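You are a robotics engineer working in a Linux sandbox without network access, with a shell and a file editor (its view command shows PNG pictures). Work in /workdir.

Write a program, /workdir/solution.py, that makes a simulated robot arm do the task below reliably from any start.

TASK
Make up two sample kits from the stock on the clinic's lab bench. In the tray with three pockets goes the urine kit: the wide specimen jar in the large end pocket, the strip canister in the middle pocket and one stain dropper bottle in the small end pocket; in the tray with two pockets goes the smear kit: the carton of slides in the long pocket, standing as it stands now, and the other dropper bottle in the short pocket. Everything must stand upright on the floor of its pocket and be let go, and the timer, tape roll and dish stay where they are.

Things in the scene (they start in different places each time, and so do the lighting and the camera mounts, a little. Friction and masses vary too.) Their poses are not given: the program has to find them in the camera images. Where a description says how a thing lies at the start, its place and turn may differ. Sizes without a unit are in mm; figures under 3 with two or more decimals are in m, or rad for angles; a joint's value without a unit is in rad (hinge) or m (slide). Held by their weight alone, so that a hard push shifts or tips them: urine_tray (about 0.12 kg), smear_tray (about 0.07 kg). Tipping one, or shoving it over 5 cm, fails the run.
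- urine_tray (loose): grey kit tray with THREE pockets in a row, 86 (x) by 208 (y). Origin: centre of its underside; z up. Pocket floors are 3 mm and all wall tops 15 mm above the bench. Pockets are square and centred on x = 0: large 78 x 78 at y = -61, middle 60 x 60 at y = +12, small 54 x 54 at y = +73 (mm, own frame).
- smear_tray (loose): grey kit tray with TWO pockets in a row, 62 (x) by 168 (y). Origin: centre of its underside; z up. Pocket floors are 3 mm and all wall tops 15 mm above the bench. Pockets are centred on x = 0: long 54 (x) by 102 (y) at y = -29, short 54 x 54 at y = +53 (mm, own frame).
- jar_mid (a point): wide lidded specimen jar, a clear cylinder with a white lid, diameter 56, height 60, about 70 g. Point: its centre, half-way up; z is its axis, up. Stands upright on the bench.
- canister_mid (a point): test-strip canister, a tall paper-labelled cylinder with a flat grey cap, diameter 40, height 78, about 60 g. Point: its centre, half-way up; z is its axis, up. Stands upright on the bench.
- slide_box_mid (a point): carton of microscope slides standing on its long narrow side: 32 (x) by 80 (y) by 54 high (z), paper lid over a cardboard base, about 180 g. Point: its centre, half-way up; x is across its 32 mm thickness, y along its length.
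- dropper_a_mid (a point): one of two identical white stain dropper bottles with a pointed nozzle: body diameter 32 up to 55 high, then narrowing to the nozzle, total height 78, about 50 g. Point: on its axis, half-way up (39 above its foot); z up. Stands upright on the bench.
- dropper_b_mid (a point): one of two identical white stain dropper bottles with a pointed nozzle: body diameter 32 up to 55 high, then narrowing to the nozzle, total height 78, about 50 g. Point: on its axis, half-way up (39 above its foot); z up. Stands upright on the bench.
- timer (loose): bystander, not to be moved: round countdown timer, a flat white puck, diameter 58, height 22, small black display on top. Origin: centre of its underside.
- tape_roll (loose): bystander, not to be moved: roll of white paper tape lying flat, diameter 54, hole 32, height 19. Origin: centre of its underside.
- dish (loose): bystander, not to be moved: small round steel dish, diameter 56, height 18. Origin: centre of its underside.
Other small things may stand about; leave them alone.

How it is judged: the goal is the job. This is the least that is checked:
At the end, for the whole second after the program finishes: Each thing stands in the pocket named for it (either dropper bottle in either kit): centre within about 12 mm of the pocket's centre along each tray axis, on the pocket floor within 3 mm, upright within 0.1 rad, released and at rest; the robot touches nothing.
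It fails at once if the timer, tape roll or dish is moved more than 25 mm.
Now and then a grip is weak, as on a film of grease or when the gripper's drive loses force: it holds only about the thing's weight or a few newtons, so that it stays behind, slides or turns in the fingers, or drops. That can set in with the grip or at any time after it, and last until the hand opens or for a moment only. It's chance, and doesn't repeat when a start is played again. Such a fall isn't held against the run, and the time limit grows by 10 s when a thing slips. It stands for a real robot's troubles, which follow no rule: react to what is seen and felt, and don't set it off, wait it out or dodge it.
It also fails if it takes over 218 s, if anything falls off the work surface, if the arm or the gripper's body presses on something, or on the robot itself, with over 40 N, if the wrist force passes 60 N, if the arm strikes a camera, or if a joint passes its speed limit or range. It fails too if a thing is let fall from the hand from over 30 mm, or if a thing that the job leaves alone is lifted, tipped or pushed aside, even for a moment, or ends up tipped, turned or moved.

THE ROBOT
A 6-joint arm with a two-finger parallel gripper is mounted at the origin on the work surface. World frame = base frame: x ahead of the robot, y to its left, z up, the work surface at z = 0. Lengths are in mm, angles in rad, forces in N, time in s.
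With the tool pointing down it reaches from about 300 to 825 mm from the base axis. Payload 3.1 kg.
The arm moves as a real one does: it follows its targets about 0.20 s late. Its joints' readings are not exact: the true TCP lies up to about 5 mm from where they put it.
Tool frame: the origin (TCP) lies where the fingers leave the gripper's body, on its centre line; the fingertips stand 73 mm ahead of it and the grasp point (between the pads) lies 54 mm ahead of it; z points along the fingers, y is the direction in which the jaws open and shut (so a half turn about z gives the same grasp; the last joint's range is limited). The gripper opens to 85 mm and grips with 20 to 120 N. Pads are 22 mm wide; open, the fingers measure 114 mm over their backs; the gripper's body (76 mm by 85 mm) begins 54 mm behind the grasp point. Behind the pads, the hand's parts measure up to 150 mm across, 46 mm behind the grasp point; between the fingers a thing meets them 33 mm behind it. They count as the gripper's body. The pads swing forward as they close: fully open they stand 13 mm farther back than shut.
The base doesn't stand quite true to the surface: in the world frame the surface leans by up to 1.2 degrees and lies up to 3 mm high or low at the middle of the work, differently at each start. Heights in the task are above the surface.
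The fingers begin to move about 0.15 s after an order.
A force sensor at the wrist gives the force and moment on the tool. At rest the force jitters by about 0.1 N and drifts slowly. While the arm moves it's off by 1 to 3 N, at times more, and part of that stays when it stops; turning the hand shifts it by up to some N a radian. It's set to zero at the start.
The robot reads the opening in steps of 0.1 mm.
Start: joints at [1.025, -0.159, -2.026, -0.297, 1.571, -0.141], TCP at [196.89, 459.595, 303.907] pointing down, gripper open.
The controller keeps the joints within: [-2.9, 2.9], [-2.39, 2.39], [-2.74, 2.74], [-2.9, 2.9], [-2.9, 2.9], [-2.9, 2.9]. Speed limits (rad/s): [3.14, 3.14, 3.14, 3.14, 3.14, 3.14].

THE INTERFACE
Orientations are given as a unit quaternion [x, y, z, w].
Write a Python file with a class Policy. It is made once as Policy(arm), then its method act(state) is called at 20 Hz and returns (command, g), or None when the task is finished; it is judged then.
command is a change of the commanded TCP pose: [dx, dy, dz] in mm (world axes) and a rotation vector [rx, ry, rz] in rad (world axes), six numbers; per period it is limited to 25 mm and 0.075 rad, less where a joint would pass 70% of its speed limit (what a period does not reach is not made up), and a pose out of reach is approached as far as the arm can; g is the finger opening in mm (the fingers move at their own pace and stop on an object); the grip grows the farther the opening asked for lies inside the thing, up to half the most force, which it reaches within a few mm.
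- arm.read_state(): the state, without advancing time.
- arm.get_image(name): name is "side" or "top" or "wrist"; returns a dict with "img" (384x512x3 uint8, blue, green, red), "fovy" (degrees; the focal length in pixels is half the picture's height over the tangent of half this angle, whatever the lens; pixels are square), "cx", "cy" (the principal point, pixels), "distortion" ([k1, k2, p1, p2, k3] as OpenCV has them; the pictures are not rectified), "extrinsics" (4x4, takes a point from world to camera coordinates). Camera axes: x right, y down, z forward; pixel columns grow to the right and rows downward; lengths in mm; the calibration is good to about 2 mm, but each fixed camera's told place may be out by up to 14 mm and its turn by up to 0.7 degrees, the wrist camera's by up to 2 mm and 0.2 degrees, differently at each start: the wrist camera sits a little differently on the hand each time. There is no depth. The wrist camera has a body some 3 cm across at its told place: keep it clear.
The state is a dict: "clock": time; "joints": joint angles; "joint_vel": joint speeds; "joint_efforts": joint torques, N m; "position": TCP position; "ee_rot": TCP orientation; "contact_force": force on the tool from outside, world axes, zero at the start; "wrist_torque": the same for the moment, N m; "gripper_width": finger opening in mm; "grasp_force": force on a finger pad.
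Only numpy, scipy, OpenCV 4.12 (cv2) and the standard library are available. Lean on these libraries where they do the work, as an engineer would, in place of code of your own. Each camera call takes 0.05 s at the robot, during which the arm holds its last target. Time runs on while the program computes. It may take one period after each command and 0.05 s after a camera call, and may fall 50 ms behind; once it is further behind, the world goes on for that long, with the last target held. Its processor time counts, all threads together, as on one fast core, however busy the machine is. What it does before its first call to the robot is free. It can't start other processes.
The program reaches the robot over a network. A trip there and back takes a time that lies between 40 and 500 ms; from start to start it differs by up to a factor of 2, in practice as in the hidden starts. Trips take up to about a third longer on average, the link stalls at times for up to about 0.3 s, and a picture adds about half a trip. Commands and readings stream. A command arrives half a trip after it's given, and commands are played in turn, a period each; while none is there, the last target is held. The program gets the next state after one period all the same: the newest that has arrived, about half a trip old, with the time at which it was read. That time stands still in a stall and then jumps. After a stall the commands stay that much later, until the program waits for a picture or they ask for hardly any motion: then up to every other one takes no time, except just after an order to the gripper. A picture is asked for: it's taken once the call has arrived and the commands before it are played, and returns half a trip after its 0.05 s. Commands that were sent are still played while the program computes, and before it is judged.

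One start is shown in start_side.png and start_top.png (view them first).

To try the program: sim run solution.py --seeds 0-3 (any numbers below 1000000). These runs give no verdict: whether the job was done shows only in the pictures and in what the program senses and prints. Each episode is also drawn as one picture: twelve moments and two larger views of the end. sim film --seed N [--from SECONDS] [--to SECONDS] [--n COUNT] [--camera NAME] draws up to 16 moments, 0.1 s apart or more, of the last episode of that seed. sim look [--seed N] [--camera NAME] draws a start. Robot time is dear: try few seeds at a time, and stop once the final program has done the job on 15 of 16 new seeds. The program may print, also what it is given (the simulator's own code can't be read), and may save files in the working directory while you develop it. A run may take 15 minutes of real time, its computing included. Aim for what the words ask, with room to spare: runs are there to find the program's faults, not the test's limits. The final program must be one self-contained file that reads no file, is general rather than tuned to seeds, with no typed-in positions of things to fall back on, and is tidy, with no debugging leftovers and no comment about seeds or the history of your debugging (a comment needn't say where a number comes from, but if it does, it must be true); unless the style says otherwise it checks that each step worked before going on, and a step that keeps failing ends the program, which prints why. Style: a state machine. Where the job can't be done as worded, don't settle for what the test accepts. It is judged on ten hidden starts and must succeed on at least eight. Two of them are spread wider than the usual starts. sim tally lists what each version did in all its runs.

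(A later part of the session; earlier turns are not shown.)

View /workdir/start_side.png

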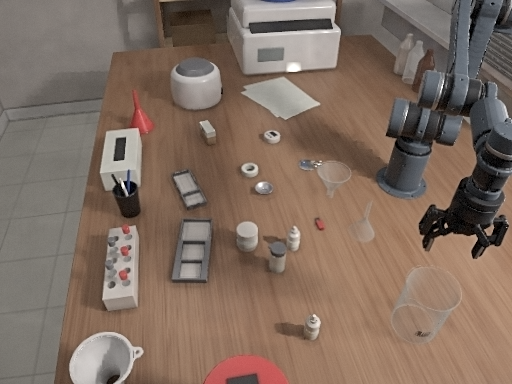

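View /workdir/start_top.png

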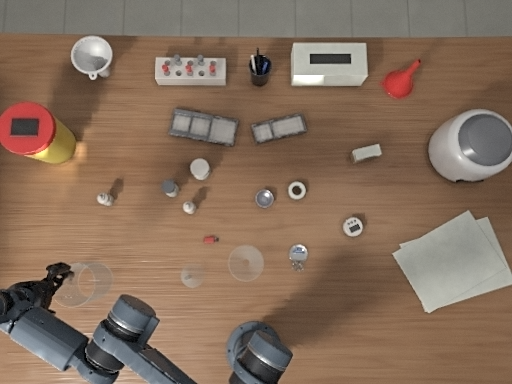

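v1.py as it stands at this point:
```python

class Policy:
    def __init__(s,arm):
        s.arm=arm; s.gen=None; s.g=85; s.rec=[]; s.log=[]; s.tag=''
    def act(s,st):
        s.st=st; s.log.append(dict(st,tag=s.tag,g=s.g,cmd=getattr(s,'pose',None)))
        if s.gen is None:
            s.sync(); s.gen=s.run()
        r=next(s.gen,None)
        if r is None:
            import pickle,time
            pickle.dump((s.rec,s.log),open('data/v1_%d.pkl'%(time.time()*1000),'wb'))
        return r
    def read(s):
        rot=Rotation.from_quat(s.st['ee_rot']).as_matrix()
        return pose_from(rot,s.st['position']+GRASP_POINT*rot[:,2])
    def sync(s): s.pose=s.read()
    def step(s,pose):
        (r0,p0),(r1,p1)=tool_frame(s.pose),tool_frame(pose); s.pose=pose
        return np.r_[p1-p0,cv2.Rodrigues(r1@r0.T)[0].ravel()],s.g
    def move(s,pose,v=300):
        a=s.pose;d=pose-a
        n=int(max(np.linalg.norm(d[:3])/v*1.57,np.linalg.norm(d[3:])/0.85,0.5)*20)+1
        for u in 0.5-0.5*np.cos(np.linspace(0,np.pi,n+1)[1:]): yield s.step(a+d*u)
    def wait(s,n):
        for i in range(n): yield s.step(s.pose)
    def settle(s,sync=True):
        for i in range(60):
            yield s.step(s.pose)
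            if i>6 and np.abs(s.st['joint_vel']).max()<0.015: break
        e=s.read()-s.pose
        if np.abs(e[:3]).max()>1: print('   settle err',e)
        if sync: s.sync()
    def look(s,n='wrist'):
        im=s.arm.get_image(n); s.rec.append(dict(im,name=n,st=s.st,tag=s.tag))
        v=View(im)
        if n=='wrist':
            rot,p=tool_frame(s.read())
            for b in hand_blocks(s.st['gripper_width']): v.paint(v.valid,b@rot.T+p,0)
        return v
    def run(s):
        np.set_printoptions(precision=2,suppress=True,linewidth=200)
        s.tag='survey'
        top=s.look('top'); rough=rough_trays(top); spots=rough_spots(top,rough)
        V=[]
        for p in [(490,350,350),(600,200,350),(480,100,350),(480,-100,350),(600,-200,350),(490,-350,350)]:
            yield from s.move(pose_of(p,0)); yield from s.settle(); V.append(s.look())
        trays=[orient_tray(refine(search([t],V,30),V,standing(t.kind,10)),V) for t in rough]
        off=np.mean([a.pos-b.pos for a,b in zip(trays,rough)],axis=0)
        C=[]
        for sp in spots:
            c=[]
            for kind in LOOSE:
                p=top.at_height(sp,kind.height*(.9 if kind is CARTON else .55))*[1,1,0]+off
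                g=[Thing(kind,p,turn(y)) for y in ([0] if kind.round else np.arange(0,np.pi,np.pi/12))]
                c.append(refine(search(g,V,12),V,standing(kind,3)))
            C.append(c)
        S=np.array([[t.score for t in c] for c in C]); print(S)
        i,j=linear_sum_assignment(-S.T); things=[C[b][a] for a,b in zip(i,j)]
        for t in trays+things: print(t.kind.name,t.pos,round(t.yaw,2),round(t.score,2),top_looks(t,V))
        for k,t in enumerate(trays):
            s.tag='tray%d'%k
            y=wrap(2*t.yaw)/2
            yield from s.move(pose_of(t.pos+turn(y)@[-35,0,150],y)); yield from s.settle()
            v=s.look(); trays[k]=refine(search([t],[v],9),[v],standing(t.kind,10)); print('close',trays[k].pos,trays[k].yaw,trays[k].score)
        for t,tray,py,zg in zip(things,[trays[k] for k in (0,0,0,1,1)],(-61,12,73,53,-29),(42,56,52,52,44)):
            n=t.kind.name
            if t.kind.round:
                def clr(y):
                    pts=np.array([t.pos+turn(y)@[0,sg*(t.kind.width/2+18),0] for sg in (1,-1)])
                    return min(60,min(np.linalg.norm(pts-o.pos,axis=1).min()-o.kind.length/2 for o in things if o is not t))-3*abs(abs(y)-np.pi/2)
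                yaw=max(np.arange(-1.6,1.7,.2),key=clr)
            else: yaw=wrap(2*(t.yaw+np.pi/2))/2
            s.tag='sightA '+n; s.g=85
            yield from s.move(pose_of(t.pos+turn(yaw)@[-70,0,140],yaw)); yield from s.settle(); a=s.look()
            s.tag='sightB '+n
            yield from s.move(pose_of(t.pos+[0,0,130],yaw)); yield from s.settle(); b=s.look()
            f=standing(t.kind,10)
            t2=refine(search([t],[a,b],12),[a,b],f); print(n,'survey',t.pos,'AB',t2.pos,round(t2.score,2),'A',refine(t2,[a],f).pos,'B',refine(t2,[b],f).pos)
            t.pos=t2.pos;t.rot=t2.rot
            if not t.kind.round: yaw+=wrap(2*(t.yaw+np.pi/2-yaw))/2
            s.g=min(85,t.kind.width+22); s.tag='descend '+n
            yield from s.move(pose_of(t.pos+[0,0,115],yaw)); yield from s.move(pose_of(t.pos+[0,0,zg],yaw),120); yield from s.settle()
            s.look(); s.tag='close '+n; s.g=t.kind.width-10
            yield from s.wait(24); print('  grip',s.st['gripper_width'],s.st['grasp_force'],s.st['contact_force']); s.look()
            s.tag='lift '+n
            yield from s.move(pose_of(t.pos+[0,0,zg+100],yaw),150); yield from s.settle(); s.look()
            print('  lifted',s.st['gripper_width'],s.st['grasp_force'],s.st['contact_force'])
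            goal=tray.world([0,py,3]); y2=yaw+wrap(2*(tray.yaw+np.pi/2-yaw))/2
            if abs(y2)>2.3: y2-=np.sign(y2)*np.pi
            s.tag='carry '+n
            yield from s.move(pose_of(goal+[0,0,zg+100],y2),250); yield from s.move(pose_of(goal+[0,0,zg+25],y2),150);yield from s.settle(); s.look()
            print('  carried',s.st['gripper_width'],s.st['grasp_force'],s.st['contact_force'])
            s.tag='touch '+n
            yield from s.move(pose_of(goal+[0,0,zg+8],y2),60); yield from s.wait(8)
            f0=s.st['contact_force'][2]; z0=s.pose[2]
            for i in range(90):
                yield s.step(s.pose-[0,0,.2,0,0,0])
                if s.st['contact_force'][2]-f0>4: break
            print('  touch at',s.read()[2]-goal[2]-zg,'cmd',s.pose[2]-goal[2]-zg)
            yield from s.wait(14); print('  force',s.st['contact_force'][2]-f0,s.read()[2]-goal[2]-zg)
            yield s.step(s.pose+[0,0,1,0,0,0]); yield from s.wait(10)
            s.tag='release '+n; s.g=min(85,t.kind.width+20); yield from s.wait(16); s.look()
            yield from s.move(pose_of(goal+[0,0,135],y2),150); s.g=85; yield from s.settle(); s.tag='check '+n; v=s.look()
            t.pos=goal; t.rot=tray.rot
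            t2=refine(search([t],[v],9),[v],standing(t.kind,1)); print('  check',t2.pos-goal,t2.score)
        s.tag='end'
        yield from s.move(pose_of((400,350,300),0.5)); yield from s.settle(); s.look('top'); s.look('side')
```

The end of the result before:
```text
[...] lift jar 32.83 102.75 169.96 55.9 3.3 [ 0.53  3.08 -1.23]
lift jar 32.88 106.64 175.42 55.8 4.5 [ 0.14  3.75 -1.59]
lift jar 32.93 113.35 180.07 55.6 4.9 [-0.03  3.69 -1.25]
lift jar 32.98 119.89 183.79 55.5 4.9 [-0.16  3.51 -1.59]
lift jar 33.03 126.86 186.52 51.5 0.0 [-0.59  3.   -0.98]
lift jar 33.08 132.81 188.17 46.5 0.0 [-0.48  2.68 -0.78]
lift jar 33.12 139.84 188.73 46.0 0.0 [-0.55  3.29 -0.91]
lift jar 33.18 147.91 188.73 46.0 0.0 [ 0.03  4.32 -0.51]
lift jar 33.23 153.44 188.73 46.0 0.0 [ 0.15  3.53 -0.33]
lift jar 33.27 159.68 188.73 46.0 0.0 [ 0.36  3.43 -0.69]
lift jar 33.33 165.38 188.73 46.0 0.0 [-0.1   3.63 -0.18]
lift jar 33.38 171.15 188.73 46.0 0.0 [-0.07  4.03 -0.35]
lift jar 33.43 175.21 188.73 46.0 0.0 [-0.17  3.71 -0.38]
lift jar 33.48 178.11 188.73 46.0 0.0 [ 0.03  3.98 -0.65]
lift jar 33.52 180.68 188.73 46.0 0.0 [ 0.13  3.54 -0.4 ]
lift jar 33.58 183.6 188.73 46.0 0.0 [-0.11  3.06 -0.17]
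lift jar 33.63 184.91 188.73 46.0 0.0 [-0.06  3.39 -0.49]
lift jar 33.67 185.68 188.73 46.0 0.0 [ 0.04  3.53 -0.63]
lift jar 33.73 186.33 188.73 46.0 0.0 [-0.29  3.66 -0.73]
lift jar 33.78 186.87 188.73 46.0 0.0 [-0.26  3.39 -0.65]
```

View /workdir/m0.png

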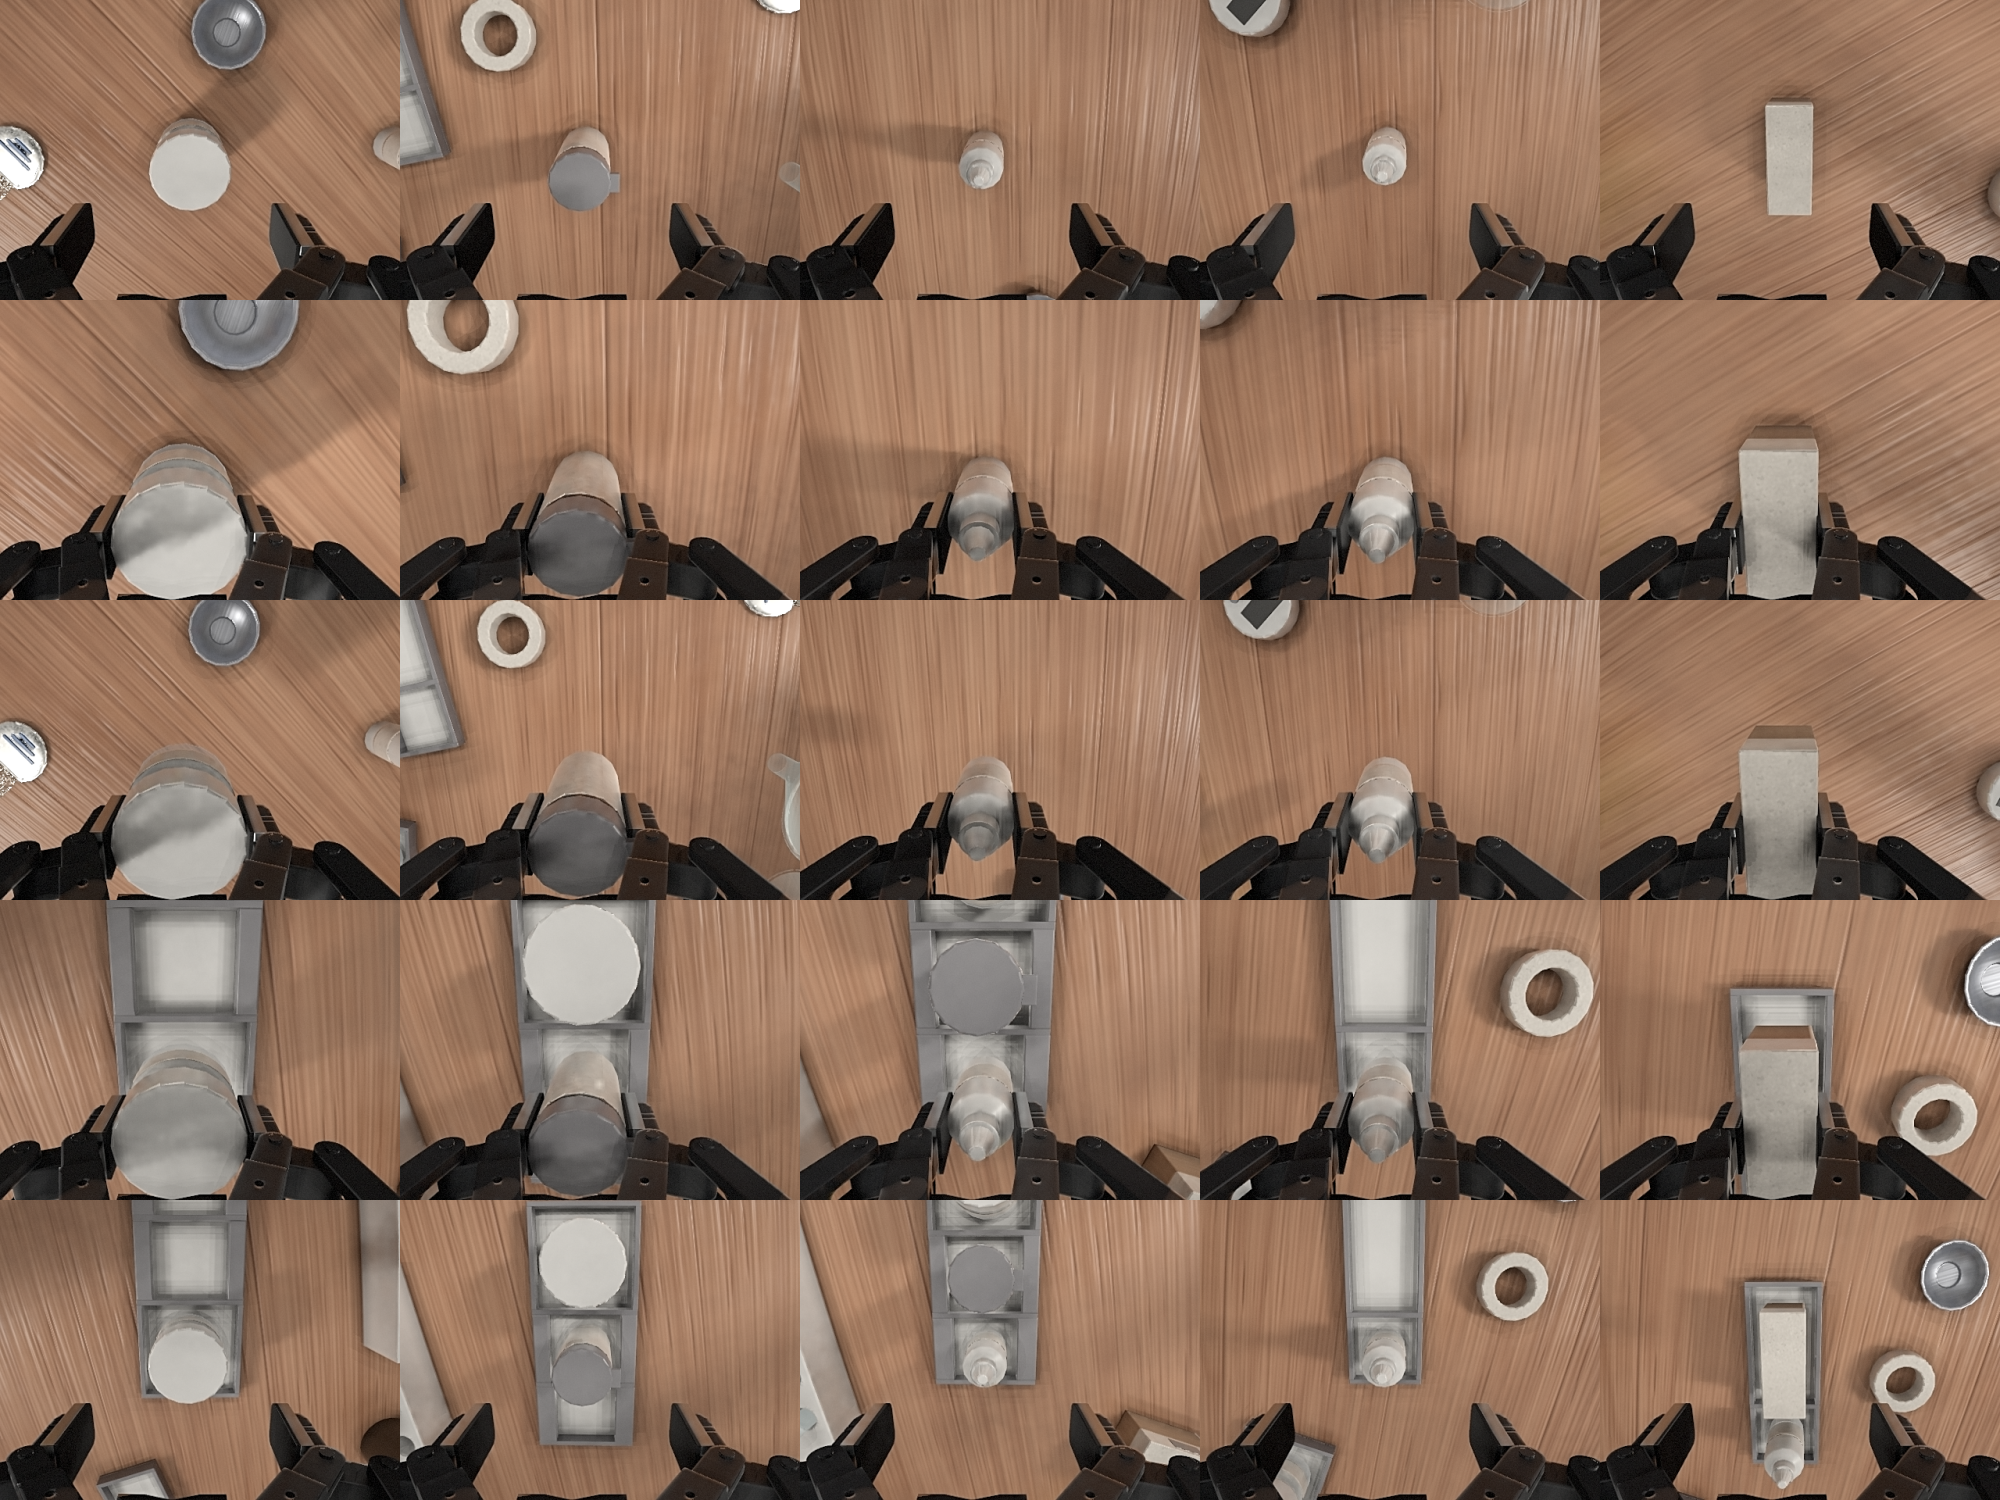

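```bash
cd /workdir; python3 - <<'E'
s=open('v1.py').read()
a=s.index("        for k,t in enumerate(trays):")
s=s[:a]+'''        for k,(t,zg) in enumerate(zip(things,(46,62,52,52,46))):
            n=t.kind.name
            if t.kind.round:
                def clr(y):
                    pts=np.array([t.pos+turn(y)@[0,sg*(t.kind.width/2+18),0] for sg in (1,-1)])
                    return min(60,min(np.linalg.norm(pts-o.pos,axis=1).min()-o.kind.length/2 for o in things if o is not t))-3*abs(y)
                yaw=max(np.arange(-1.6,1.7,.2),key=clr)
            else: yaw=wrap(2*(t.yaw+np.pi/2))/2
            s.tag='sightB '+n; s.g=min(85,t.kind.width+24)
            yield from s.move(pose_of(t.pos+[0,0,130],yaw)); yield from s.settle(False); b=s.look()
            t2=refine(search([t],[b],12),[b],standing(t.kind,2)); t.pos=t2.pos
            yield from s.move(pose_of(t.pos+[0,0,zg],yaw),120); yield from s.settle(False)
            s.tag='close '+n; s.g=t.kind.width-10; yield from s.wait(18)
            yield from s.move(pose_of(t.pos+[0,0,zg+110],yaw),200)
            if k in (1,3): goal=trays[k//2].world([0,0,22])
            else:
                G=np.array([[x,y,t.pos[2]] for x in range(420,640,20) for y in range(-360,360,20)])
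                occ=np.array([o.pos for o in things if o is not t]+[tr.world([0,y,0]) for tr in trays for y in (-70,0,70)])
                goal=G[np.linalg.norm(G[:,None]-occ,axis=2).min(1).argmax()]
            y2=0 if k==4 else np.pi/2
            tilt=(0.95,0)
            s.tag='carry '+n
            yield from s.move(pose_of(goal+[0,0,zg+110],y2,tilt),300)
            yield from s.move(pose_of(goal+[0,0,62 if k else 64],y2,tilt),150); yield from s.settle(False); s.look()
            s.g=85; yield from s.wait(16)
            yield from s.move(pose_of(goal+[0,0,200],y2,tilt),200)
            t.pos=goal; s.tag='find %s %s'%(n,list(map(float,goal)))
            for d in ((-20,70,200),(-20,-70,200)):
                yield from s.move(pose_of(goal+d,0)); yield from s.settle(False); s.look()
        s.tag='end'
        yield from s.move(pose_of((300,400,300),0.5)); yield from s.settle(); s.look('top'); s.look('side')
'''
open('v2.py','w').write(s.replace('data/v1_','data/v2_'))
E
cat vision.py robot.py v2.py > probe.py; sim run probe.py --seeds 13 | grep -v settle
python3 - <<'E'
import cv2,numpy as np,pickle,glob
rec,log=pickle.load(open(sorted(glob.glob('/workdir/data/v2_*'))[-1],'rb'))
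I=[r['img'] for r in rec if r['tag'].startswith(('find','end'))]
I+=[I[0]*0]*(12-len(I))
cv2.imwrite('/workdir/m.png',np.vstack([np.hstack(I[i:i+4]) for i in (0,4,8)]))
E
```

View /workdir/m.png

```text
seed 13: ran (114.18 s, 2.12 s of it while the program computed)
  peaks (forces smoothed over 0.04 s; joint_speed as a share of its limit): {'wrist_N': 5.54, 'joint_speed': 0.5}
  printed:
    [[0.   0.   0.   0.   0.   0.   0.   0.  ]
     [0.   0.   0.   0.   0.   0.   0.   0.  ]
     [0.   0.   0.   0.   0.   0.   0.   0.  ]
     [0.4  0.48 0.63 0.63 0.55 0.71 0.78 0.92]
     [0.38 0.37 0.7  0.7  0.35 0.35 0.36 0.37]
     [0.59 0.54 0.66 0.66 0.41 0.85 0.94 0.97]
     [0.41 0.42 0.65 0.65 0.41 0.68 0.94 0.99]
     [0.9  0.47 0.4  0.4  0.33 0.59 0.6  0.59]
     [0.33 0.27 0.43 0.43 0.91 0.41 0.43 0.46]
     [0.28 0.35 0.93 0.93 0.28 0.29 0.3  0.33]
     [0.39 0.88 0.54 0.54 0.39 0.34 0.38 0.38]
     [0.49 0.53 0.54 0.54 0.36 0.72 0.8  1.  ]]
    urine tray [548.12 -88.34  -2.36] -0.12 0.95 [0.34 0.2  1.  ]
    smear tray [597.51 234.66  -1.31] -0.25 0.95 [0.39 0.12 1.  ]
    jar [405.68 175.66   0.95] 0.0 0.9 [0.49 0.01 1.  ]
    canister [542.15 359.43  -1.46] 0.0 0.88 [0.1  0.01 1.  ]
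    dropper [530.12 276.26   3.11] 0.0 0.93 [0.3  0.17 0.76]
    dropper [336.17 353.94   5.02] 0.0 0.7 [0.31 0.14 0.67]
    carton [415.74 -68.21  -3.63] 2.64 0.91 [0.5  0.01 0.95]
    timer [348.54  23.53   0.71] 0.0 0.85 [0.22 0.27 0.98]
    tape roll [ 378.74 -272.83   -2.68] 0.0 0.94 [-0.2   0.39  0.41]
    dish [ 555.36 -386.3    -5.3 ] 0.0 1.0 [0.04 0.14 1.  ]
seed 13 drawn, picture: /workdir/pics/film_8_13.png
1 run
```

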